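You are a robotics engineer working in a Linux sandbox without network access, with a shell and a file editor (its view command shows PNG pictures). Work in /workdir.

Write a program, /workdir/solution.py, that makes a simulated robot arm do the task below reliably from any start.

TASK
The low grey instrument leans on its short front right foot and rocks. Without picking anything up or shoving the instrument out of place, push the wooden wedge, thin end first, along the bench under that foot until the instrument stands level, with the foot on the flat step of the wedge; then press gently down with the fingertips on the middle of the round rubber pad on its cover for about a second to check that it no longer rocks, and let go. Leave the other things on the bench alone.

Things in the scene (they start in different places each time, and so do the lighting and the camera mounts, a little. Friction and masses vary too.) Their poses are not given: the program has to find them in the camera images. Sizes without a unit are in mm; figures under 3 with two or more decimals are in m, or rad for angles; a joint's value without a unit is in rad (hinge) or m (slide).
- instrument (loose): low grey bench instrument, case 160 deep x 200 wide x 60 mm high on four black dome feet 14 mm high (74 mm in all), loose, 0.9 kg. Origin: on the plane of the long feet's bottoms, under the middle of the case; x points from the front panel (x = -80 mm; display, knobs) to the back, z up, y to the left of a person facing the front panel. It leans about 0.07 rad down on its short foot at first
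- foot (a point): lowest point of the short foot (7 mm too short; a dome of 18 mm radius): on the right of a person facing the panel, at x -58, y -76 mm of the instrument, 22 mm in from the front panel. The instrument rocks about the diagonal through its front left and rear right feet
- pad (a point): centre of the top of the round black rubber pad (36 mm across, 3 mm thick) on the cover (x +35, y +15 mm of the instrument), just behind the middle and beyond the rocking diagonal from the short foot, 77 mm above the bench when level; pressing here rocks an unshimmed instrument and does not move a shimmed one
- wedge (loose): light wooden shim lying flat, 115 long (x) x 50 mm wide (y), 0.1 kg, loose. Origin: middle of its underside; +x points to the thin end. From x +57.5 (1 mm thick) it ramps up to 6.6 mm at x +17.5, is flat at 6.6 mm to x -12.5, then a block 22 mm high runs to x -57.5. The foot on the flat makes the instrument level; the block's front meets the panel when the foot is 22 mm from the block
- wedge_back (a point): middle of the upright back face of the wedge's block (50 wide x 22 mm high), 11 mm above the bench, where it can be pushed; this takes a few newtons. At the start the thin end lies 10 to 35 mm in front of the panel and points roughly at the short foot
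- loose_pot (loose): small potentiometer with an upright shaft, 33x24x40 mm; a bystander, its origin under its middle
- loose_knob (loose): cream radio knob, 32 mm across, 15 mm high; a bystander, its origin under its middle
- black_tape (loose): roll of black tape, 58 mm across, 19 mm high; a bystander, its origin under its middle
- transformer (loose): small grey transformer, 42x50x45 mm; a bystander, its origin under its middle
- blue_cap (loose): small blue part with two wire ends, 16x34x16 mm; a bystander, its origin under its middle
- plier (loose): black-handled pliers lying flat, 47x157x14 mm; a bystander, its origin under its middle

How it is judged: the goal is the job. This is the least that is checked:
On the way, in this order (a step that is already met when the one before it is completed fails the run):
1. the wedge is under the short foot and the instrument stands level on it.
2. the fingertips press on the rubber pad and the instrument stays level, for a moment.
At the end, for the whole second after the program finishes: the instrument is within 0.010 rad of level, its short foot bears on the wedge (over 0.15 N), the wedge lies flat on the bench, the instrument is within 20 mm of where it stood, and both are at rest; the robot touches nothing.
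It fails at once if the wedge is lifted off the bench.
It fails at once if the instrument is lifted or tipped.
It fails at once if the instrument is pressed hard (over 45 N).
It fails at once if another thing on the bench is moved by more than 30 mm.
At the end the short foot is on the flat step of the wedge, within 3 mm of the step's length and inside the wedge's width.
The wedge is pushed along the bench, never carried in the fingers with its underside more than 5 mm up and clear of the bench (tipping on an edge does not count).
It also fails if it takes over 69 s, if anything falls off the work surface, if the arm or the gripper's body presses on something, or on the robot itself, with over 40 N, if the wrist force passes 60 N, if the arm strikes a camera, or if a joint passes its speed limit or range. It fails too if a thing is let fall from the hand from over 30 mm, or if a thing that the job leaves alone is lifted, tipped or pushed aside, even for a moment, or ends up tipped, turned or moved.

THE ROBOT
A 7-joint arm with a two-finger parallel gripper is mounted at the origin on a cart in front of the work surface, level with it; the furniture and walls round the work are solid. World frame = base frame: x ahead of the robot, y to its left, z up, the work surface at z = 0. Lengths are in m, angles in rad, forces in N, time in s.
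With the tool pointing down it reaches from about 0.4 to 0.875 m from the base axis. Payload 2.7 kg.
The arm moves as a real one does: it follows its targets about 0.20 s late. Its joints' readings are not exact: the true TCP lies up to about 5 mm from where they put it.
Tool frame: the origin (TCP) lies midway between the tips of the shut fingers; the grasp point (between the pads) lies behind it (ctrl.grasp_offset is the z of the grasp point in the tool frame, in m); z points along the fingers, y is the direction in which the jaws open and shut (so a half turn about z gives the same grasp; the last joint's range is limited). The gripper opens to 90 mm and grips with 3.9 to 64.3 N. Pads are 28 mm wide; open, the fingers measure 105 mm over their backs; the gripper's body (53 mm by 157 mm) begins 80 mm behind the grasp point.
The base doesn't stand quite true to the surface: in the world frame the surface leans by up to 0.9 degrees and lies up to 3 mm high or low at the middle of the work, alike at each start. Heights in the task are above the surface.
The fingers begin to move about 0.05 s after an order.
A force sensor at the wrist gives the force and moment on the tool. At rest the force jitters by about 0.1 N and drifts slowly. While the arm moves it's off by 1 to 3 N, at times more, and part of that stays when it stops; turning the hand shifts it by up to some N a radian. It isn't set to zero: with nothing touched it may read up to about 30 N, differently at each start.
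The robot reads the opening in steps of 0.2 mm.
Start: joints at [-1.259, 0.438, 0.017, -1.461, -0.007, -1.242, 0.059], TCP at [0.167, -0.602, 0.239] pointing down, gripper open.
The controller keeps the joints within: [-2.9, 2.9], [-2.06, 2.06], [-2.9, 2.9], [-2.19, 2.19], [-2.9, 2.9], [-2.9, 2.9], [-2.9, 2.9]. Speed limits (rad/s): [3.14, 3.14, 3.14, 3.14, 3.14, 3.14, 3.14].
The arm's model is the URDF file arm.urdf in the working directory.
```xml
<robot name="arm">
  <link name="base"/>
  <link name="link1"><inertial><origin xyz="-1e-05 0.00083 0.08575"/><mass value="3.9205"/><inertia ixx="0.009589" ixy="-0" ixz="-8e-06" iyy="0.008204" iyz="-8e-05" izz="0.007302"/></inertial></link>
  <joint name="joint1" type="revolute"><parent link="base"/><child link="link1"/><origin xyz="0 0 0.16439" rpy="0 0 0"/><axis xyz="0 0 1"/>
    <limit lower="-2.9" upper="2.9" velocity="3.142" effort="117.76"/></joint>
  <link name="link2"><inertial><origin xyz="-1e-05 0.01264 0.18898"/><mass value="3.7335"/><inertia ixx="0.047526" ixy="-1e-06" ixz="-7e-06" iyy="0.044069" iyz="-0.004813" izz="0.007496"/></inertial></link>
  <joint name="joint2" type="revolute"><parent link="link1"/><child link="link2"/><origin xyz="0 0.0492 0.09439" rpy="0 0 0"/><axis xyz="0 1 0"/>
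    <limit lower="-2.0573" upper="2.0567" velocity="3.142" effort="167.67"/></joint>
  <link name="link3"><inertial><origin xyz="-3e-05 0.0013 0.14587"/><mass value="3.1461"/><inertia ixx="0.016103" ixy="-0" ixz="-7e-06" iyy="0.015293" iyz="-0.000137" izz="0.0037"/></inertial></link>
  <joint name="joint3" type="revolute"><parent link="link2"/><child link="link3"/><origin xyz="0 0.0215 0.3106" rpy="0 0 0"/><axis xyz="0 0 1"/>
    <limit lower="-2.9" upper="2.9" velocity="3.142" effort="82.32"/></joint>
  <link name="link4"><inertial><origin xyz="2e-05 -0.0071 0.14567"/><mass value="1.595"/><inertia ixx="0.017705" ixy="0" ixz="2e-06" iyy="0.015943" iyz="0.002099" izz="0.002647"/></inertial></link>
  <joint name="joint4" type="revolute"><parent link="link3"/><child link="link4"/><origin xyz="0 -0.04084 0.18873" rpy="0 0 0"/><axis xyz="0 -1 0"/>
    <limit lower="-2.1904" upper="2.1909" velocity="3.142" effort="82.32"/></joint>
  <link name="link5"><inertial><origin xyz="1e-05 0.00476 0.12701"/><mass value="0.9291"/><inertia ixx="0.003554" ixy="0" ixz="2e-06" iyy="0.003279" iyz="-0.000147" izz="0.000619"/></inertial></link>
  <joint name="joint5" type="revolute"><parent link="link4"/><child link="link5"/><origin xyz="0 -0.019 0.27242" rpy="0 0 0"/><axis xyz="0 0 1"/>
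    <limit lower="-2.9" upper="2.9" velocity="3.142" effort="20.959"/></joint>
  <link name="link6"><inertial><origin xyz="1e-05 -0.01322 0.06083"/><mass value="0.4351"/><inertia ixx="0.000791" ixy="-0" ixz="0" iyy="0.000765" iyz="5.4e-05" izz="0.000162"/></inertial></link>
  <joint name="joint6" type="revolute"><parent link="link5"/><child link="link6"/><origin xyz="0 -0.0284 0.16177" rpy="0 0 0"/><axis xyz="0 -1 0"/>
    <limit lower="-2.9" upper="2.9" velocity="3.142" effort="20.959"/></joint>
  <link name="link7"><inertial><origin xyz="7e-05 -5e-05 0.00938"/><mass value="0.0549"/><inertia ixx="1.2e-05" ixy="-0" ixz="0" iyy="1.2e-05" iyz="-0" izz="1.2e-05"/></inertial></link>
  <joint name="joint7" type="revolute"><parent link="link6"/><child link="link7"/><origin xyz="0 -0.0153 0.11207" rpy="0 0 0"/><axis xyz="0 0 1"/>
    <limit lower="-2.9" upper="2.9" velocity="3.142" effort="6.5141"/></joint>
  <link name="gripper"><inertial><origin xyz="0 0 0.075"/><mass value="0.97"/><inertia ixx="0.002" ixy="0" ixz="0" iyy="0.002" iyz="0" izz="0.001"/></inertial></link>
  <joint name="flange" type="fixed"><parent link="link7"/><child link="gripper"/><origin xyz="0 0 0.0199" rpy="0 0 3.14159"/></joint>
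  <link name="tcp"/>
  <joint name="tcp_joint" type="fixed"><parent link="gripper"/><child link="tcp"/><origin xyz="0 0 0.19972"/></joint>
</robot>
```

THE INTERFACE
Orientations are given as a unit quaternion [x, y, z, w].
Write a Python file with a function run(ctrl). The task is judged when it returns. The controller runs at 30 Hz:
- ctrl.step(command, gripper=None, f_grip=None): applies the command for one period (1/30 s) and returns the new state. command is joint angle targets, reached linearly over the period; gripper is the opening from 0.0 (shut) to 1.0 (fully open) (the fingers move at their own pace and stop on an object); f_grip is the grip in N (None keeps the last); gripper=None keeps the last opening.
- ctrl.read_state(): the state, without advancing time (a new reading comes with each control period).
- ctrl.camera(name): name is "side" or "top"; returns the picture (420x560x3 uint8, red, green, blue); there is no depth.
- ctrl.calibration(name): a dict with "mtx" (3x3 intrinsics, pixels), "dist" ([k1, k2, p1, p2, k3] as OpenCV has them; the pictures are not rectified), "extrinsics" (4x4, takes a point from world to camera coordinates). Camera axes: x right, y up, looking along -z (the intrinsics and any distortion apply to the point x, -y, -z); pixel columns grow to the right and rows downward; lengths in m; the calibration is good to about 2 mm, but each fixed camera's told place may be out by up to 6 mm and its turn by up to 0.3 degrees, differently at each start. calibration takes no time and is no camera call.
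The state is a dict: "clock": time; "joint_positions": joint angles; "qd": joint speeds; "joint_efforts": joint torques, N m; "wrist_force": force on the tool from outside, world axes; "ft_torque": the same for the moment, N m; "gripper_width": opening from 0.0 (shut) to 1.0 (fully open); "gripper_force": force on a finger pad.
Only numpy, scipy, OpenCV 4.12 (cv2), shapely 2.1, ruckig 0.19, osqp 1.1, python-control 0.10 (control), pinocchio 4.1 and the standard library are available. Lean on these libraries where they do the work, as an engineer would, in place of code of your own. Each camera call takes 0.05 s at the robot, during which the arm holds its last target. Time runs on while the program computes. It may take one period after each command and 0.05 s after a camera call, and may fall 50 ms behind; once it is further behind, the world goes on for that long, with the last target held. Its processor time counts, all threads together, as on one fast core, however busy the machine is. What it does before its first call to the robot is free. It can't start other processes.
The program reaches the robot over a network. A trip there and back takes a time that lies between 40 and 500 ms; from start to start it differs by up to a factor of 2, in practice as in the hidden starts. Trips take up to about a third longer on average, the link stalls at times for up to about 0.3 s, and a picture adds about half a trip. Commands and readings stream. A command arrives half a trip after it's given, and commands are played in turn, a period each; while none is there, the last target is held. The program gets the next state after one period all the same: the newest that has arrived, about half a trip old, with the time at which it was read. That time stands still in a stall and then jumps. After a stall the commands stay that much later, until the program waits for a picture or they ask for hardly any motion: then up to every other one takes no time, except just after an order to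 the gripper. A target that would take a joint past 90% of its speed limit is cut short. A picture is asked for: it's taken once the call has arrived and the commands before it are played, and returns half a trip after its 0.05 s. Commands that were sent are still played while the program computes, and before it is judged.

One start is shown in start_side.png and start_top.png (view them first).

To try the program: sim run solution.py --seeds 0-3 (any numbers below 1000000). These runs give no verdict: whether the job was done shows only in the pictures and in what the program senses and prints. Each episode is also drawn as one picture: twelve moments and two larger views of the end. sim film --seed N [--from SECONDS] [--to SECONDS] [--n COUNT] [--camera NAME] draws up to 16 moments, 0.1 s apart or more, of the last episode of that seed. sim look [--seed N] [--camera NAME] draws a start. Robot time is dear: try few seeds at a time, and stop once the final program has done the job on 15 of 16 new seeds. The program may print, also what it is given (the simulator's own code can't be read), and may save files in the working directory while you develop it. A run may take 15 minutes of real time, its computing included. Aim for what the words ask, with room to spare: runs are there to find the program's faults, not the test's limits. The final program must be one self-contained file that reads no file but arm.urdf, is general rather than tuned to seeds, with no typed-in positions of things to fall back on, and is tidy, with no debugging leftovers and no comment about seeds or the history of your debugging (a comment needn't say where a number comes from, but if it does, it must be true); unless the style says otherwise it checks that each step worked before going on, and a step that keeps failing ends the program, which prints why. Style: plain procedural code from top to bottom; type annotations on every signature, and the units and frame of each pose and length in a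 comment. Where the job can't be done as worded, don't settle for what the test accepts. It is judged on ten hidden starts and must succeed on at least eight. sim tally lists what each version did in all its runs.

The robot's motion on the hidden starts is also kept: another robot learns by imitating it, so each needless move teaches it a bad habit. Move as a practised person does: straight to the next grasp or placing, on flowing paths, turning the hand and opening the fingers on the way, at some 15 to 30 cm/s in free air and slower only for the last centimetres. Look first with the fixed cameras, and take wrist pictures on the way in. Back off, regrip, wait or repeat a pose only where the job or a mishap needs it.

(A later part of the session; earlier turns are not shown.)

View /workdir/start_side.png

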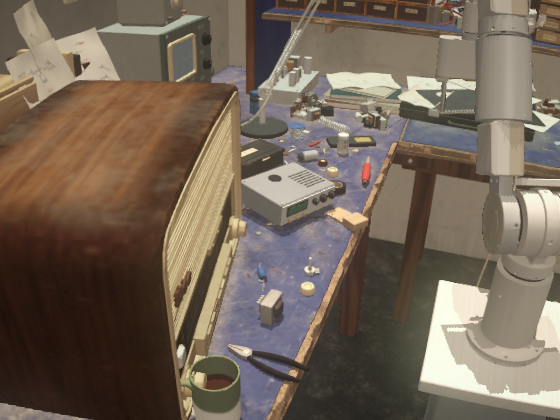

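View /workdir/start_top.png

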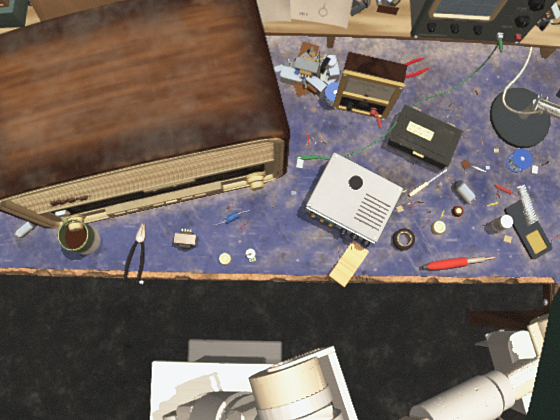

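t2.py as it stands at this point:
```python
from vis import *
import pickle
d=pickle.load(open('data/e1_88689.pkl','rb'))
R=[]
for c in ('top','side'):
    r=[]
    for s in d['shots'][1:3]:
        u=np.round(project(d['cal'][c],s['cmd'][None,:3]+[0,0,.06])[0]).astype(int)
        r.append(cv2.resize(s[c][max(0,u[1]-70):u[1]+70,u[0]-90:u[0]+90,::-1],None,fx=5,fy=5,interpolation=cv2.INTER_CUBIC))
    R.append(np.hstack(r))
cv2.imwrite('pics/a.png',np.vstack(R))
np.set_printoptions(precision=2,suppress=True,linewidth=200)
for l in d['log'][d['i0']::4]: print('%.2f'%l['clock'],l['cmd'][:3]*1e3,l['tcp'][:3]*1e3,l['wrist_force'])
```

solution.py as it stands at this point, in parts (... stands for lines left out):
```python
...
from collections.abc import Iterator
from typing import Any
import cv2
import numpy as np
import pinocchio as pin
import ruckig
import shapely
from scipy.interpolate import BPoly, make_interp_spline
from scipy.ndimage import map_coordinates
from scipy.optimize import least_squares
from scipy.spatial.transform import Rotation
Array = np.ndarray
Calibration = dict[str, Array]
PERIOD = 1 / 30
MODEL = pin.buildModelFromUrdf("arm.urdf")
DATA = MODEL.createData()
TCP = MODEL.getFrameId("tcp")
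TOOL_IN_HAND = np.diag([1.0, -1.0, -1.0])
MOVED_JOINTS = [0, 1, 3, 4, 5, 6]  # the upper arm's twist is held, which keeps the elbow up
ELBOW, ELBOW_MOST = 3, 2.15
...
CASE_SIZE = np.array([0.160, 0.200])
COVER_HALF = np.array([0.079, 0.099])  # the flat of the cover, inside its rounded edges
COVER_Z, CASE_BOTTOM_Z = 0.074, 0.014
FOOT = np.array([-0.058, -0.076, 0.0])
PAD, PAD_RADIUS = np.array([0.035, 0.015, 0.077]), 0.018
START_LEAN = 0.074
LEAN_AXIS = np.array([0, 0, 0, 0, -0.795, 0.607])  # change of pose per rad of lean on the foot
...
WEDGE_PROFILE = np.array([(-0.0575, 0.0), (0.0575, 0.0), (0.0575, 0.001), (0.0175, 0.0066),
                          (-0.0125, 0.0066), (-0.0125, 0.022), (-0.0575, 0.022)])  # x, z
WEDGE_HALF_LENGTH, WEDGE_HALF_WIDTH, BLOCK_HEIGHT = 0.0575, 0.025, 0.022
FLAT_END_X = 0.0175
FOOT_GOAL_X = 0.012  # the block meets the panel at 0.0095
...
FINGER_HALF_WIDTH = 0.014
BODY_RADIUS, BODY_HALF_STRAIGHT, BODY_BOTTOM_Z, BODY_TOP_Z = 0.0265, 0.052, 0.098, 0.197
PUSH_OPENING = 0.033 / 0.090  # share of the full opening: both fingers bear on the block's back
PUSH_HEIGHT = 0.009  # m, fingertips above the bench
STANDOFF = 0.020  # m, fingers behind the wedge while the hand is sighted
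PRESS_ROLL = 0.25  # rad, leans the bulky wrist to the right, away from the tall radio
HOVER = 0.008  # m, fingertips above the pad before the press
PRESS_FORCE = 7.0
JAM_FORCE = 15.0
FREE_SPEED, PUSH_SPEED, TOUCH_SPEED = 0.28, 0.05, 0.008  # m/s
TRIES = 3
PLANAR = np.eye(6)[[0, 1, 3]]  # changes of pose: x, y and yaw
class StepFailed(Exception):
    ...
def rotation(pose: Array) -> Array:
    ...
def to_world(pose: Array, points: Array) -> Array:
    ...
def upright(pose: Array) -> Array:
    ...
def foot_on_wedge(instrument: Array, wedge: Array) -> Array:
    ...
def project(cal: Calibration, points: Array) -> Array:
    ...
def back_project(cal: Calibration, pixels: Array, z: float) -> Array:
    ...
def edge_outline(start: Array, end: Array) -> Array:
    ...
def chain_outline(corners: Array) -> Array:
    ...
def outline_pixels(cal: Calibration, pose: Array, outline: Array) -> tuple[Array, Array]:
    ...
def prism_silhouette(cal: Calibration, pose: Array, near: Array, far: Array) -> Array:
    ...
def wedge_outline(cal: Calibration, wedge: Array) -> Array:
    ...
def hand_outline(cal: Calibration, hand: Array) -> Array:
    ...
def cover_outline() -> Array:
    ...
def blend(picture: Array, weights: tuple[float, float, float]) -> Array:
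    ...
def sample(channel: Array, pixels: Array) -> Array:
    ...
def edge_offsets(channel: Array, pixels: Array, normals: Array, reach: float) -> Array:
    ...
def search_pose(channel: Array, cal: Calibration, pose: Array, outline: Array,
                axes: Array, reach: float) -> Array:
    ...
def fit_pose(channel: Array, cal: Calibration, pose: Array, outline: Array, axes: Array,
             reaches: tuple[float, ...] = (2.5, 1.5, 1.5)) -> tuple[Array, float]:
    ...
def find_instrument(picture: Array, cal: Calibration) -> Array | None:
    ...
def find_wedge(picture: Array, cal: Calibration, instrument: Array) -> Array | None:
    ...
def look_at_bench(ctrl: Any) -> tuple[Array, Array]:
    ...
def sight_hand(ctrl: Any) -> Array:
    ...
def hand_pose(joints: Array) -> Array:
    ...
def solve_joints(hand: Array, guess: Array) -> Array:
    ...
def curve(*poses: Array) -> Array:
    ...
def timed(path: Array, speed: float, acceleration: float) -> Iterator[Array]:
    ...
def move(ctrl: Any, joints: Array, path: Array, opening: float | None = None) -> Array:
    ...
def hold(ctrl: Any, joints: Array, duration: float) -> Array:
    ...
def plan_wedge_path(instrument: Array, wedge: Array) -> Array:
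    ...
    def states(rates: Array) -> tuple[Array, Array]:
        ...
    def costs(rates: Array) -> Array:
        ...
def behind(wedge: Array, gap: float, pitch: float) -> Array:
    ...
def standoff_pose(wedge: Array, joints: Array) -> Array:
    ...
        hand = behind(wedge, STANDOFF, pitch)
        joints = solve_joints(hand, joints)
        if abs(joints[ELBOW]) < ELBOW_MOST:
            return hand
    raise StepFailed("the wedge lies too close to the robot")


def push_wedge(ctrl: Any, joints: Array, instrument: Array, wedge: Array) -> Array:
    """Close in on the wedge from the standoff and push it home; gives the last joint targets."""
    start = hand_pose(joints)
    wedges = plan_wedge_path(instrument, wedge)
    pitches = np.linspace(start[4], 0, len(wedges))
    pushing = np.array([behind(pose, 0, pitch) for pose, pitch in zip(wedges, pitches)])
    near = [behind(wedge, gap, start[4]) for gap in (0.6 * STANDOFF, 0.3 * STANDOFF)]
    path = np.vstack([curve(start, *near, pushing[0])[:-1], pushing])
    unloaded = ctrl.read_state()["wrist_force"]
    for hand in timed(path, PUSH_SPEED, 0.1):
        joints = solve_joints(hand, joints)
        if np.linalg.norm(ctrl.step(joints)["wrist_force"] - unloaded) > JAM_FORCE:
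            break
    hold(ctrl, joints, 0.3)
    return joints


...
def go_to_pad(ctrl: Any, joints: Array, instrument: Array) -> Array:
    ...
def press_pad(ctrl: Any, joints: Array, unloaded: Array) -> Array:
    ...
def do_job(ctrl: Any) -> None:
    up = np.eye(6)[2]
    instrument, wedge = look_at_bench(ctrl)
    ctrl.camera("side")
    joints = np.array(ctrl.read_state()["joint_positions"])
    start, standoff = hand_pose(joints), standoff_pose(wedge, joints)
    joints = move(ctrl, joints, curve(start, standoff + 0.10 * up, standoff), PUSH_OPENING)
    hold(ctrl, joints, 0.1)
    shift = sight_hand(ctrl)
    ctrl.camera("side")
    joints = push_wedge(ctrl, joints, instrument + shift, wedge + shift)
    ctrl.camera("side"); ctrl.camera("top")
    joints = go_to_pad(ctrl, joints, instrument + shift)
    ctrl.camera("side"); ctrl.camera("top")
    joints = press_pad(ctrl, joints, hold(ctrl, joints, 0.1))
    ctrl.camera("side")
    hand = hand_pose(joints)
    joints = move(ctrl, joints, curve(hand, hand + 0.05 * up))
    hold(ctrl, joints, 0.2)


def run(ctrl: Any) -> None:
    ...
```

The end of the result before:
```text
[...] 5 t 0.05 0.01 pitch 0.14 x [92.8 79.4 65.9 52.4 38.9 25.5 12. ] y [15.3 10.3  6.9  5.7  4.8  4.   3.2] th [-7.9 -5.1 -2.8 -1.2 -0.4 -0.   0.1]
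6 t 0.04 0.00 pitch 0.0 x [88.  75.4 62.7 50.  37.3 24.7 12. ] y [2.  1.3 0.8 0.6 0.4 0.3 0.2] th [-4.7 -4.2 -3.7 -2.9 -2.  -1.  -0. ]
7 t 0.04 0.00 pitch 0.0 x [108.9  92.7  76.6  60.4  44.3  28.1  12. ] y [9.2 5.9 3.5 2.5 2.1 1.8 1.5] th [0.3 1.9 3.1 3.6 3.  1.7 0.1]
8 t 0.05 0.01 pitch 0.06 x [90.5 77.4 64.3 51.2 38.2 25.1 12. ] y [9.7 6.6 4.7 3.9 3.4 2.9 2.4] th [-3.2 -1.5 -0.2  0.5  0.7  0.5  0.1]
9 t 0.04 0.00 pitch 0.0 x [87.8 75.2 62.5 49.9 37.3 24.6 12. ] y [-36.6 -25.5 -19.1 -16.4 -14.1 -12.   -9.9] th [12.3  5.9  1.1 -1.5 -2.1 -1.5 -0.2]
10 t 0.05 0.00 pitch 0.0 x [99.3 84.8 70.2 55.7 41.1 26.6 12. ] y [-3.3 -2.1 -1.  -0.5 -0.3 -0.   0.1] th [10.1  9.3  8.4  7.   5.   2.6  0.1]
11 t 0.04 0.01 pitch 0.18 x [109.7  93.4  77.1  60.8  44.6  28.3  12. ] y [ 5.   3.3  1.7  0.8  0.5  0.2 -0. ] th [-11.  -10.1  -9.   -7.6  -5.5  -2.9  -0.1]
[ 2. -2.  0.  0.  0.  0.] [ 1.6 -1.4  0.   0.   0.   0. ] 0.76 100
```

```bash
cd /workdir; mkdir -p logs; cat > wrap.py <<'E'

import pickle as _pk
_run=run
class _W:
    def __init__(s,c): s.c=c; s.log=[]; s.shots=[]; s.grasp_offset=c.grasp_offset
    def step(s,q,g=None,f=None):
        r=s.c.step(q,g,f); s.log.append(dict(r,q=np.array(q),fn=_sys._getframe(1).f_code.co_name)); return r
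    def read_state(s): return s.c.read_state()
    def calibration(s,n): return s.c.calibration(n)
    def camera(s,n):
        im=s.c.camera(n); s.shots.append(dict(cam=n,im=im,state=s.c.read_state(),i=len(s.log))); return im
import sys as _sys
def run(ctrl):
    w=_W(ctrl)
    try: _run(w)
    finally:
        w.camera('side')
        cal={c:ctrl.calibration(c) for c in ('top','side')}
        k='%05d'%(abs(cal['top']['extrinsics'][0,3])*1e7%1e5); print('key',k)
        _pk.dump(dict(cal=cal,log=w.log,shots=w.shots),open(f'logs/{k}.pkl','wb'))
E
cat > dev.sh <<'E'
#!/bin/bash
# dev.sh seeds tag [override]
(cat solution.py; echo "$3"; cat wrap.py) > dev.py
sim run dev.py --seeds $1 | tee g.log
python - <<P
import re,os
for b in re.split(r'(?m)^seed ',open('g.log').read()):
    m=re.match(r'(\d+):.*?key (\d+)',b,re.S)
    if m: os.rename(f'logs/{m[2]}.pkl',f'logs/$2_{m[1]}.pkl')
P
E
chmod +x dev.sh; ./dev.sh 0,1,9,11 a "FOOT_GOAL_X=0.006"
cat > an.py <<'E'
from solution import *
import pickle,sys
import matplotlib; matplotlib.use('Agg'); import matplotlib.pyplot as plt
E
python an.py
```

```text
seed 0: ran (15.42 s, 0.07 s of it while the program computed)
  peaks (forces smoothed over 0.04 s; joint_speed as a share of its limit): {'wrist_N': 10.89, 'joint_speed': 0.29}
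  printed:
    hand 0.693069306930693 [-0.00168471  0.00161144]
    key 88689
seed 1: ran (15.15 s)
  peaks (forces smoothed over 0.04 s; joint_speed as a share of its limit): {'wrist_N': 10.86, 'joint_speed': 0.24}
  printed:
    hand 0.7037037037037037 [ 0.00498101 -0.00479515]
    key 51676
seed 9: ran (15.87 s)
  peaks (forces smoothed over 0.04 s; joint_speed as a share of its limit): {'wrist_N': 14.56, 'joint_speed': 0.27}
  printed:
    hand 0.5346534653465347 [-0.00768031 -0.00050727]
    key 85441
seed 11: ran (16.97 s)
  peaks (forces smoothed over 0.04 s; joint_speed as a share of its limit): {'wrist_N': 12.99, 'joint_speed': 0.26}
  printed:
    hand 0.8942307692307693 [0.00754524 0.00114255]
    key 27644
seed 0 drawn, picture: /workdir/pics/film_20_0.png
seed 1 drawn, picture: /workdir/pics/film_20_1.png
seed 9 drawn, picture: /workdir/pics/film_20_9.png
seed 11 drawn, picture: /workdir/pics/film_20_11.png
4 run
```

```bash
cd /workdir; cat > an.py <<'E'
from solution import *
import pickle,sys
import matplotlib; matplotlib.use('Agg'); import matplotlib.pyplot as plt
tag=sys.argv[1]; seeds=sys.argv[2].split(',')
fig,ax=plt.subplots(len(seeds),3,figsize=(18,3.2*len(seeds)),squeeze=False); rows=[]
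for k,sd in enumerate(seeds):
    d=pickle.load(open(f'logs/{tag}_{sd}.pkl','rb')); L=d['log']; S=d['shots']; cal=d['cal']
    I=find_instrument(S[0]['im'],cal['top']); W=find_wedge(S[0]['im'],cal['top'],I)
    H=np.array([hand_pose(l['joint_positions']) for l in L]); C=np.array([hand_pose(l['q']) for l in L]); F=np.array([l['wrist_force'] for l in L]); t=np.array([l['clock'] for l in L])
    i=[j for j,l in enumerate(L) if l['fn']=='push_wedge']; i=np.arange(i[0],i[-1]+10)
    R=rotation(upright(I)); f=(F[i]-F[i[0]])@R; x=((H[i,:3]-C[i[-10],:3])@R)*1e3
    ax[k,0].plot(x[:,0],f,'.-'); ax[k,0].grid(); ax[k,0].set_title(sd)
    ax[k,1].plot(x[:,0],x[:,1:]); c=((C[i,:3]-C[i[-10],:3])@R)*1e3; ax[k,1].plot(c[:,0],c[:,1:],':'); ax[k,1].grid()
    i=[j for j,l in enumerate(L) if l['fn']=='press_pad']; i=np.arange(i[0]-10,len(L))
    ax[k,2].plot(t[i],F[i]-F[i[10]]); ax[k,2].plot(t[i],H[i,2]*1e3-77,'k');ax[k,2].plot(t[i],C[i,2]*1e3-77,'k:'); ax[k,2].set_ylim(-12,16); ax[k,2].grid()
    r=[]
    for s in S[1:]:
        u=np.round(project(cal[s['cam']],to_world(I,np.array([[-.09,-.05,.03]])))[0]).astype(int)-50
        r.append(cv2.resize(s['im'][u[1]:u[1]+100,u[0]:u[0]+100,::-1],None,fx=4,fy=4,interpolation=cv2.INTER_CUBIC))
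    rows.append(np.hstack([r[j] for j in eval(sys.argv[3])]))
plt.tight_layout(); plt.savefig('pics/a.png',dpi=90); cv2.imwrite('pics/b.png',np.vstack(rows))
E
python an.py a 0,1,9,11 "[3,4,5,6,7]"
```

View /workdir/pics/a.png

View /workdir/pics/b.png

View /workdir/pics/film_20_1.png

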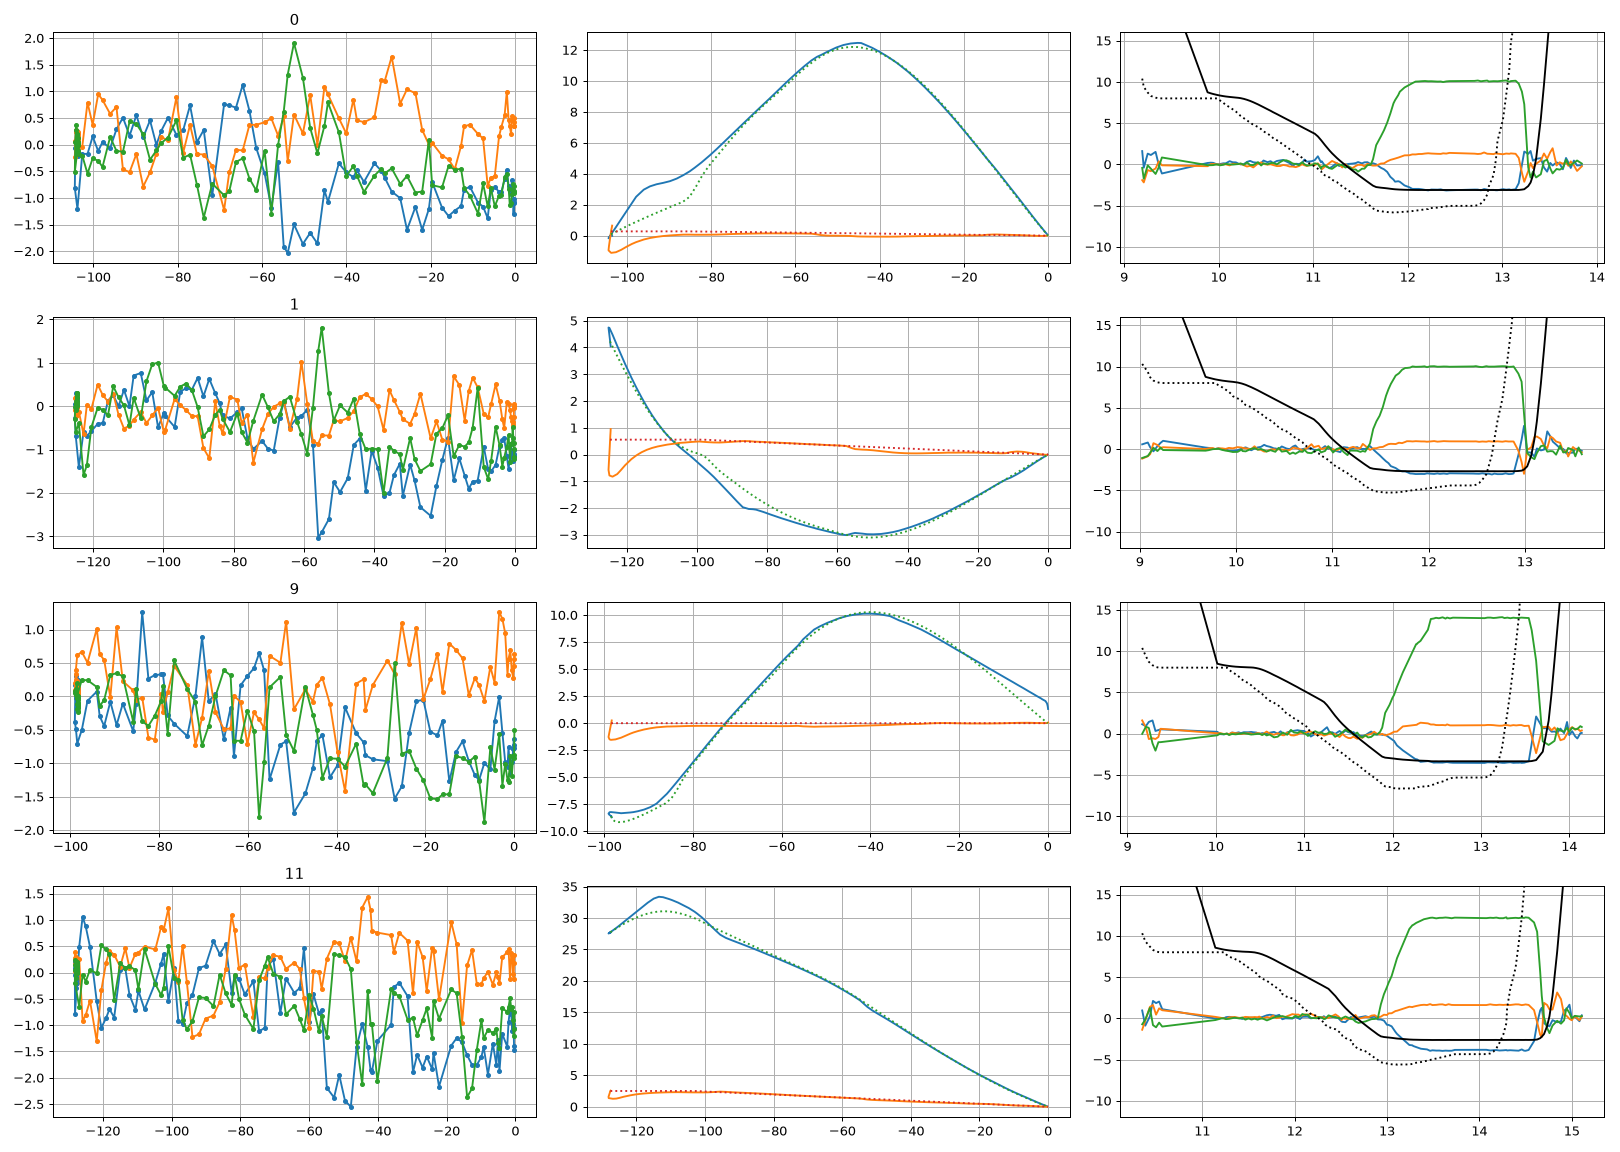

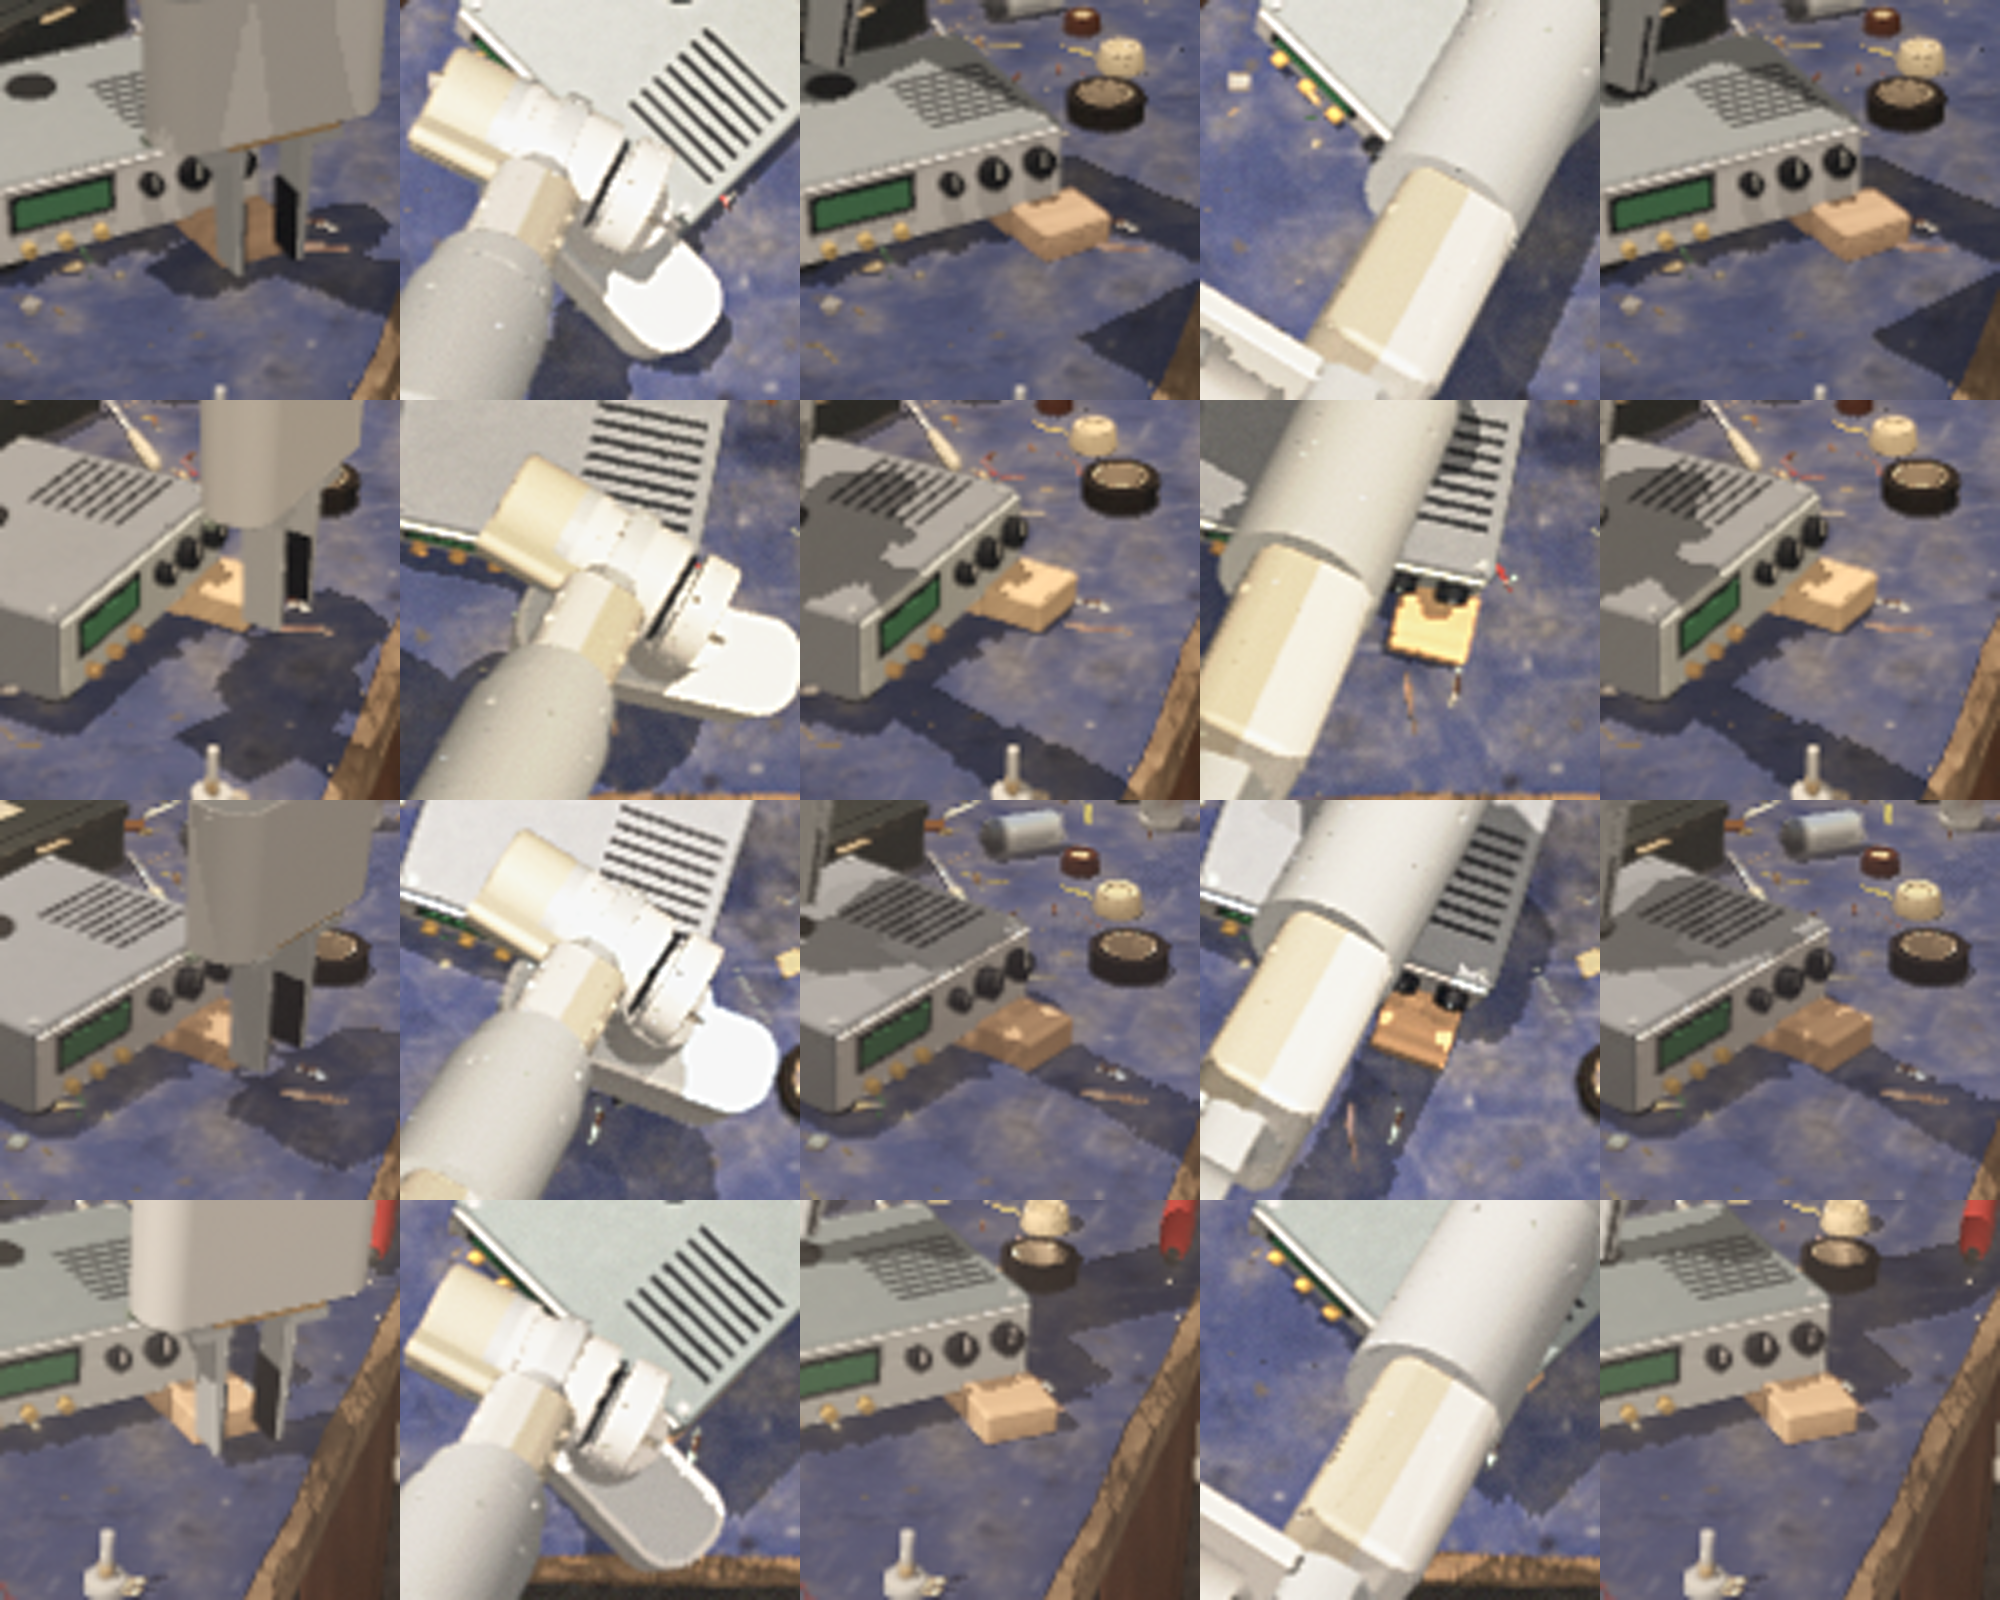

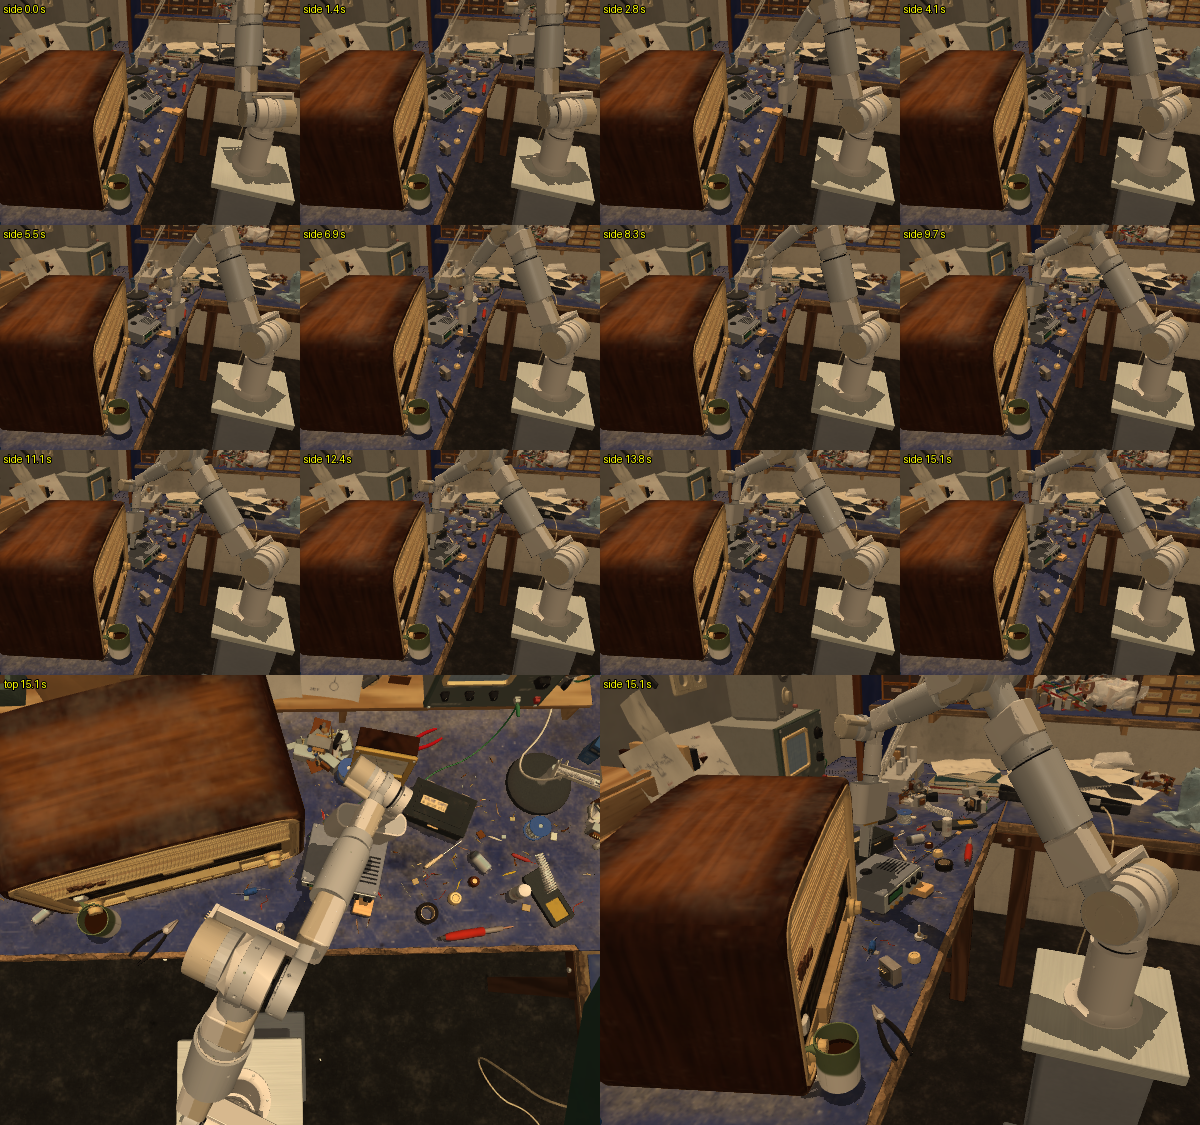

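```bash
cd /workdir; cat > side.py <<'E'
from solution import *
def view_axes(cal):
    return np.c_[cal['extrinsics'][:2,:3],np.zeros((2,3))]
WOOD=(1,0,-1)
def register(pic,cal,I,W):
    ax=view_axes(cal); g=blend(pic,(1/3,)*3); w=blend(pic,WOOD)
    o=cover_outline(); I2=search_pose(g,cal,I,o,ax,.03); I2,s1=fit_pose(g,cal,I2,o,ax,(1.5,1.5))
    W2=W+I2-I; o=wedge_outline(cal,W2); W2=search_pose(w,cal,W2,o,ax,.010); W2,s2=fit_pose(w,cal,W2,o,ax,(1.5,1.5))
    return I2,W2,s1,s2
def detail(pic):
    l=np.log(blend(pic,(1/3,)*3)+10); return l-cv2.GaussianBlur(l,(0,0),2.5)
def surface():
    ys=np.arange(-.1,.101,.003)
    a=[(-.08,y,z) for y in ys for z in np.arange(.012,.074,.003)]
    b=[(x,y,.074) for y in ys for x in np.arange(-.08,.081,.005)]
    return np.array(a+b)
def track(before,after,cal,I2,guess=None):
    S=surface(); ref=sample(detail(before),project(cal,to_world(I2,S))); keep=np.abs(ref)>.06; S=S[keep]; ref=ref[keep]
    D=detail(after); ax=np.vstack([LEAN_AXIS,PLANAR]); sc=np.array([.01,.001,.001,.01])
    f=lambda x: sample(D,project(cal,to_world(I2+(x*sc)@ax,S)))-ref
    x0=min((np.array([l,0,0,0.]) for l in np.arange(-9,2,1.)),key=lambda x:np.abs(f(x)).sum())
    r=least_squares(f,x0,loss='cauchy',f_scale=.05,diff_step=None,jac=lambda x:np.array([(f(x+.3*e)-f(x-.3*e))/.6 for e in np.eye(4)]).T,xtol=1e-3,max_nfev=15)
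    return r.x*sc, np.corrcoef(r.fun+ref,ref)[0,1]
def block(after,cal,G):
    w=blend(after,WOOD); o=wedge_outline(cal,G); o=o[o[:,0]<-.016]
    p=search_pose(w,cal,G,o,PLANAR[:2],.02)
    return *fit_pose(w,cal,p,o,PLANAR,(2,1.5,1.5)),o
if __name__=='__main__':
  import pickle,sys,time
  np.set_printoptions(precision=1,suppress=True,linewidth=220); T=[]
  for n in sys.argv[1:]:
    d=pickle.load(open(f'logs/{n}.pkl','rb')); S=d['shots']; cal=d['cal']; c=cal['side']
    I=find_instrument(S[0]['im'],cal['top']); W=find_wedge(S[0]['im'],cal['top'],I)
    sd=[s['im'] for s in S if s['cam']=='side']; t0=time.process_time()
    I2,W2,s1,s2=register(sd[0],c,I,W); G=plan_wedge_path(I,W)[-1]
    print(n,(I2-I)[:3]*1e3,(W2-W)[:3]*1e3,'%.2f %.2f t%.2f'%(s1,s2,time.process_time()-t0),'plan',foot_on_wedge(I,G)*1e3)
    for im in sd[3:]:
        t0=time.process_time()
        x,cc=track(sd[0],im,c,I2); p,sh,o=block(im,c,G+W2-W); q=p-W2+W
        In=I+x@np.vstack([LEAN_AXIS,PLANAR])
        print('   ',x*1e3,'%.2f'%cc,'foot',foot_on_wedge(I,q)*1e3,foot_on_wedge(In,q)*1e3,'%.1f %.2f t%.2f'%((q[3]-I[3])*57.3,sh,time.process_time()-t0))
    u=np.round(project(c,to_world(p,np.array([[-.03,0,.01]])))[0]).astype(int)-25
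    v=cv2.resize(im[u[1]:u[1]+50,u[0]:u[0]+50,::-1],None,fx=9,fy=9,interpolation=cv2.INTER_CUBIC)
    for k in outline_pixels(c,p,o)[0]: cv2.circle(v,tuple(((k-u+.5)*9).astype(int)),1,(0,255,0),-1)
    T.append(v)
  cv2.imwrite('pics/a.png',np.hstack(T))
E
python side.py a_0 a_1 a_9 a_11
cat > ov.py <<'E'
FOOT_GOAL_X=0.001
_gp=go_to_pad
def go_to_pad(ctrl,joints,instrument):
    h=hand_pose(joints); h2=h+np.r_[rotation(h)[:,0]*-0.012,0,0,0]
    joints=move(ctrl,joints,curve(h,h2)); f0=hold(ctrl,joints,.4); f0=hold(ctrl,joints,.1)
    for i in range(120):
        h2[2]-=.005/30; joints=solve_joints(h2,joints); s=ctrl.step(joints)
        if s['wrist_force'][2]-f0[2]>2: break
    print('bench',hand_pose(s['joint_positions'])[:3])
    joints=move(ctrl,joints,curve(h2,h2+np.eye(6)[2]*.012))
    return _gp(ctrl,joints,instrument)
E
./dev.sh 2,3,4,7 b "$(cat ov.py)"; cp pics/a.png pics/c.png; python side.py b_2 b_3 b_4 b_7; python -c "
import cv2,numpy as np; cv2.imwrite('pics/c.png',np.vstack([cv2.imread('pics/c.png'),cv2.imread('pics/a.png')]))";  python an.py b 2,3,4,7 "[1,2,3,4,7]"
```

View /workdir/pics/a.png

View /workdir/pics/c.png

```text
a_0 [ -5.2   5.2 -11.1] [-4.9  3.3 -7.9] 0.71 0.86 t0.03 plan [12.  -6.9]
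    [-70.1   0.4   0.1   6.5] 0.88 foot [5.6 5.1] [6.2 5. ] 5.1 0.90 t0.04
    [-79.2  -0.3   0.9   4.1] 0.83 foot [5.6 5. ] [5.1 5.2] 5.2 0.92 t0.04
    [-67.    0.8  -0.1   9.9] 0.89 foot [5.5 5.4] [6.9 5.2] 4.7 0.92 t0.05
a_1 [ 0.1 -1.5  2.3] [ 0.2 -3.2  5. ] 0.73 0.84 t0.03 plan [12.   1.2]
    [-69.9  -0.2   0.3   4. ] 0.90 foot [ 4.2 -1.6] [ 4.3 -1.5] -1.8 0.94 t0.04
    [-73.2  -0.3   0.5   3.2] 0.84 foot [ 4.2 -1.6] [ 4.  -1.4] -1.7 0.95 t0.04
    [-69.9  -0.1   0.2   3.7] 0.92 foot [ 4.1 -1.5] [ 4.2 -1.5] -1.8 0.95 t0.04
a_9 [ -3.4   7.3 -12.8] [ -4.    5.2 -10. ] 0.68 0.87 t0.03 plan [12.  -9.9]
    [-68.8  -0.1  -0.    4.2] 0.89 foot [  4.7 -12.1] [  5.  -12.4] 0.7 0.94 t0.04
    [-72.7  -0.1   0.3   4.5] 0.84 foot [  4.7 -12.4] [  4.8 -12.4] 1.0 0.98 t0.04
    [-69.   -0.1  -0.    4.9] 0.92 foot [  4.7 -12. ] [  4.9 -12.3] 0.8 0.94 t0.04
a_11 [18.1  5.3  1.8] [18.1  3.6  4.6] 0.79 0.88 t0.03 plan [12. -0.]
    [-71.6   0.2   0.3   6.1] 0.90 foot [5.3 0.2] [5.7 0.2] -4.4 0.95 t0.04
    [-80.2  -0.6   0.8   2.3] 0.84 foot [5.3 0.3] [4.5 0.3] -4.5 0.95 t0.04
    [-73.2  -0.    0.4   5. ] 0.92 foot [5.3 0.1] [5.4 0.1] -4.3 0.95 t0.03
seed 2: ran (20.75 s)
  peaks (forces smoothed over 0.04 s; joint_speed as a share of its limit): {'wrist_N': 18.17, 'joint_speed': 0.28}
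  printed:
    hand 0.8571428571428571 [-0.0037205  -0.00045037]
    bench [ 0.42695138 -0.2833751  -0.00120691]
    key 39616
seed 3: ran (20.19 s, 0.07 s of it while the program computed)
  peaks (forces smoothed over 0.04 s; joint_speed as a share of its limit): {'wrist_N': 16.52, 'joint_speed': 0.25}
  printed:
    hand 0.8043478260869565 [0.00024127 0.00723803]
    bench [ 0.40898136 -0.33494475 -0.0013408 ]
    key 33582
seed 4: ran (19.73 s)
  peaks (forces smoothed over 0.04 s; joint_speed as a share of its limit): {'wrist_N': 10.51, 'joint_speed': 0.29}
  printed:
    hand 0.794392523364486 [ 0.00678352 -0.00122548]
    bench [ 0.47081764 -0.26835024 -0.00161371]
    key 22410
seed 7: ran (20.4 s)
  peaks (forces smoothed over 0.04 s; joint_speed as a share of its limit): {'wrist_N': 14.75, 'joint_speed': 0.24}
  printed:
    hand 0.8125 [7.07258443e-05 2.73717490e-03]
    bench [ 0.42192368 -0.34704383 -0.00153146]
    key 61557
seed 2 drawn, picture: /workdir/pics/film_24_2.png
seed 3 drawn, picture: /workdir/pics/film_24_3.png
seed 4 drawn, picture: /workdir/pics/film_24_4.png
seed 7 drawn, picture: /workdir/pics/film_24_7.png
4 run
b_2 [ 3.2  6.4 -8.1] [ 3.6  4.8 -5.5] 0.78 0.86 t0.03 plan [12.  2.]
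    [-70.2   1.9   0.2  23.1] 0.91 foot [3.  2.6] [6.  2.8] -1.8 0.89 t0.04
    [-77.2   1.6   0.7  22.8] 0.86 foot [2.9 2.6] [5.4 3. ] -1.8 0.89 t0.05
    [-71.3   1.7   0.3  21.9] 0.91 foot [3.  2.8] [5.8 3. ] -2.0 0.89 t0.04
b_3 [ 1.2 -0.7  1.8] [ 0.6 -1.9  3.2] 0.65 0.90 t0.03 plan [12.   2.6]
    [-62.    4.3   0.2  43.4] 0.88 foot [-0.5  0. ] [ 6.6 -0.4] 0.3 0.97 t0.05
    [-66.3   4.4   0.6  45.8] 0.81 foot [-0.5 -0. ] [ 6.7 -0.2] 0.4 0.97 t0.07
    [-63.    4.3   0.4  43.5] 0.88 foot [-0.5 -0. ] [ 6.5 -0.4] 0.4 0.97 t0.05
b_4 [ 7.7  5.9 -5.2] [ 7.   3.4 -1.5] 0.62 0.82 t0.03 plan [12.   4.4]
    [-70.    0.4  -0.2   9.9] 0.87 foot [2.7 3.7] [3.9 3.2] -0.7 0.73 t0.04
    [-80.7  -0.4   0.8   7.9] 0.80 foot [2.6 4.2] [2.4 4. ] -1.1 0.79 t0.06
    [-68.6   0.5  -0.3  10. ] 0.88 foot [2.8 2.9] [4.2 2.5] 0.0 0.70 t0.04
b_7 [ 0.9  1.8 -2.3] [ 0.2  0.1 -0. ] 0.87 0.88 t0.03 plan [12.   1.5]
    [-62.3   4.1   0.8  43.5] 0.86 foot [-1.6 -1.5] [ 5.4 -2.1] 0.8 0.95 t0.05
    [-68.    3.9   1.4  44.5] 0.80 foot [-1.6 -1.4] [ 5.2 -1.5] 0.7 0.97 t0.06
    [-62.5   4.1   0.9  43.4] 0.88 foot [-1.6 -1.4] [ 5.3 -1.9] 0.7 0.97 t0.04
```

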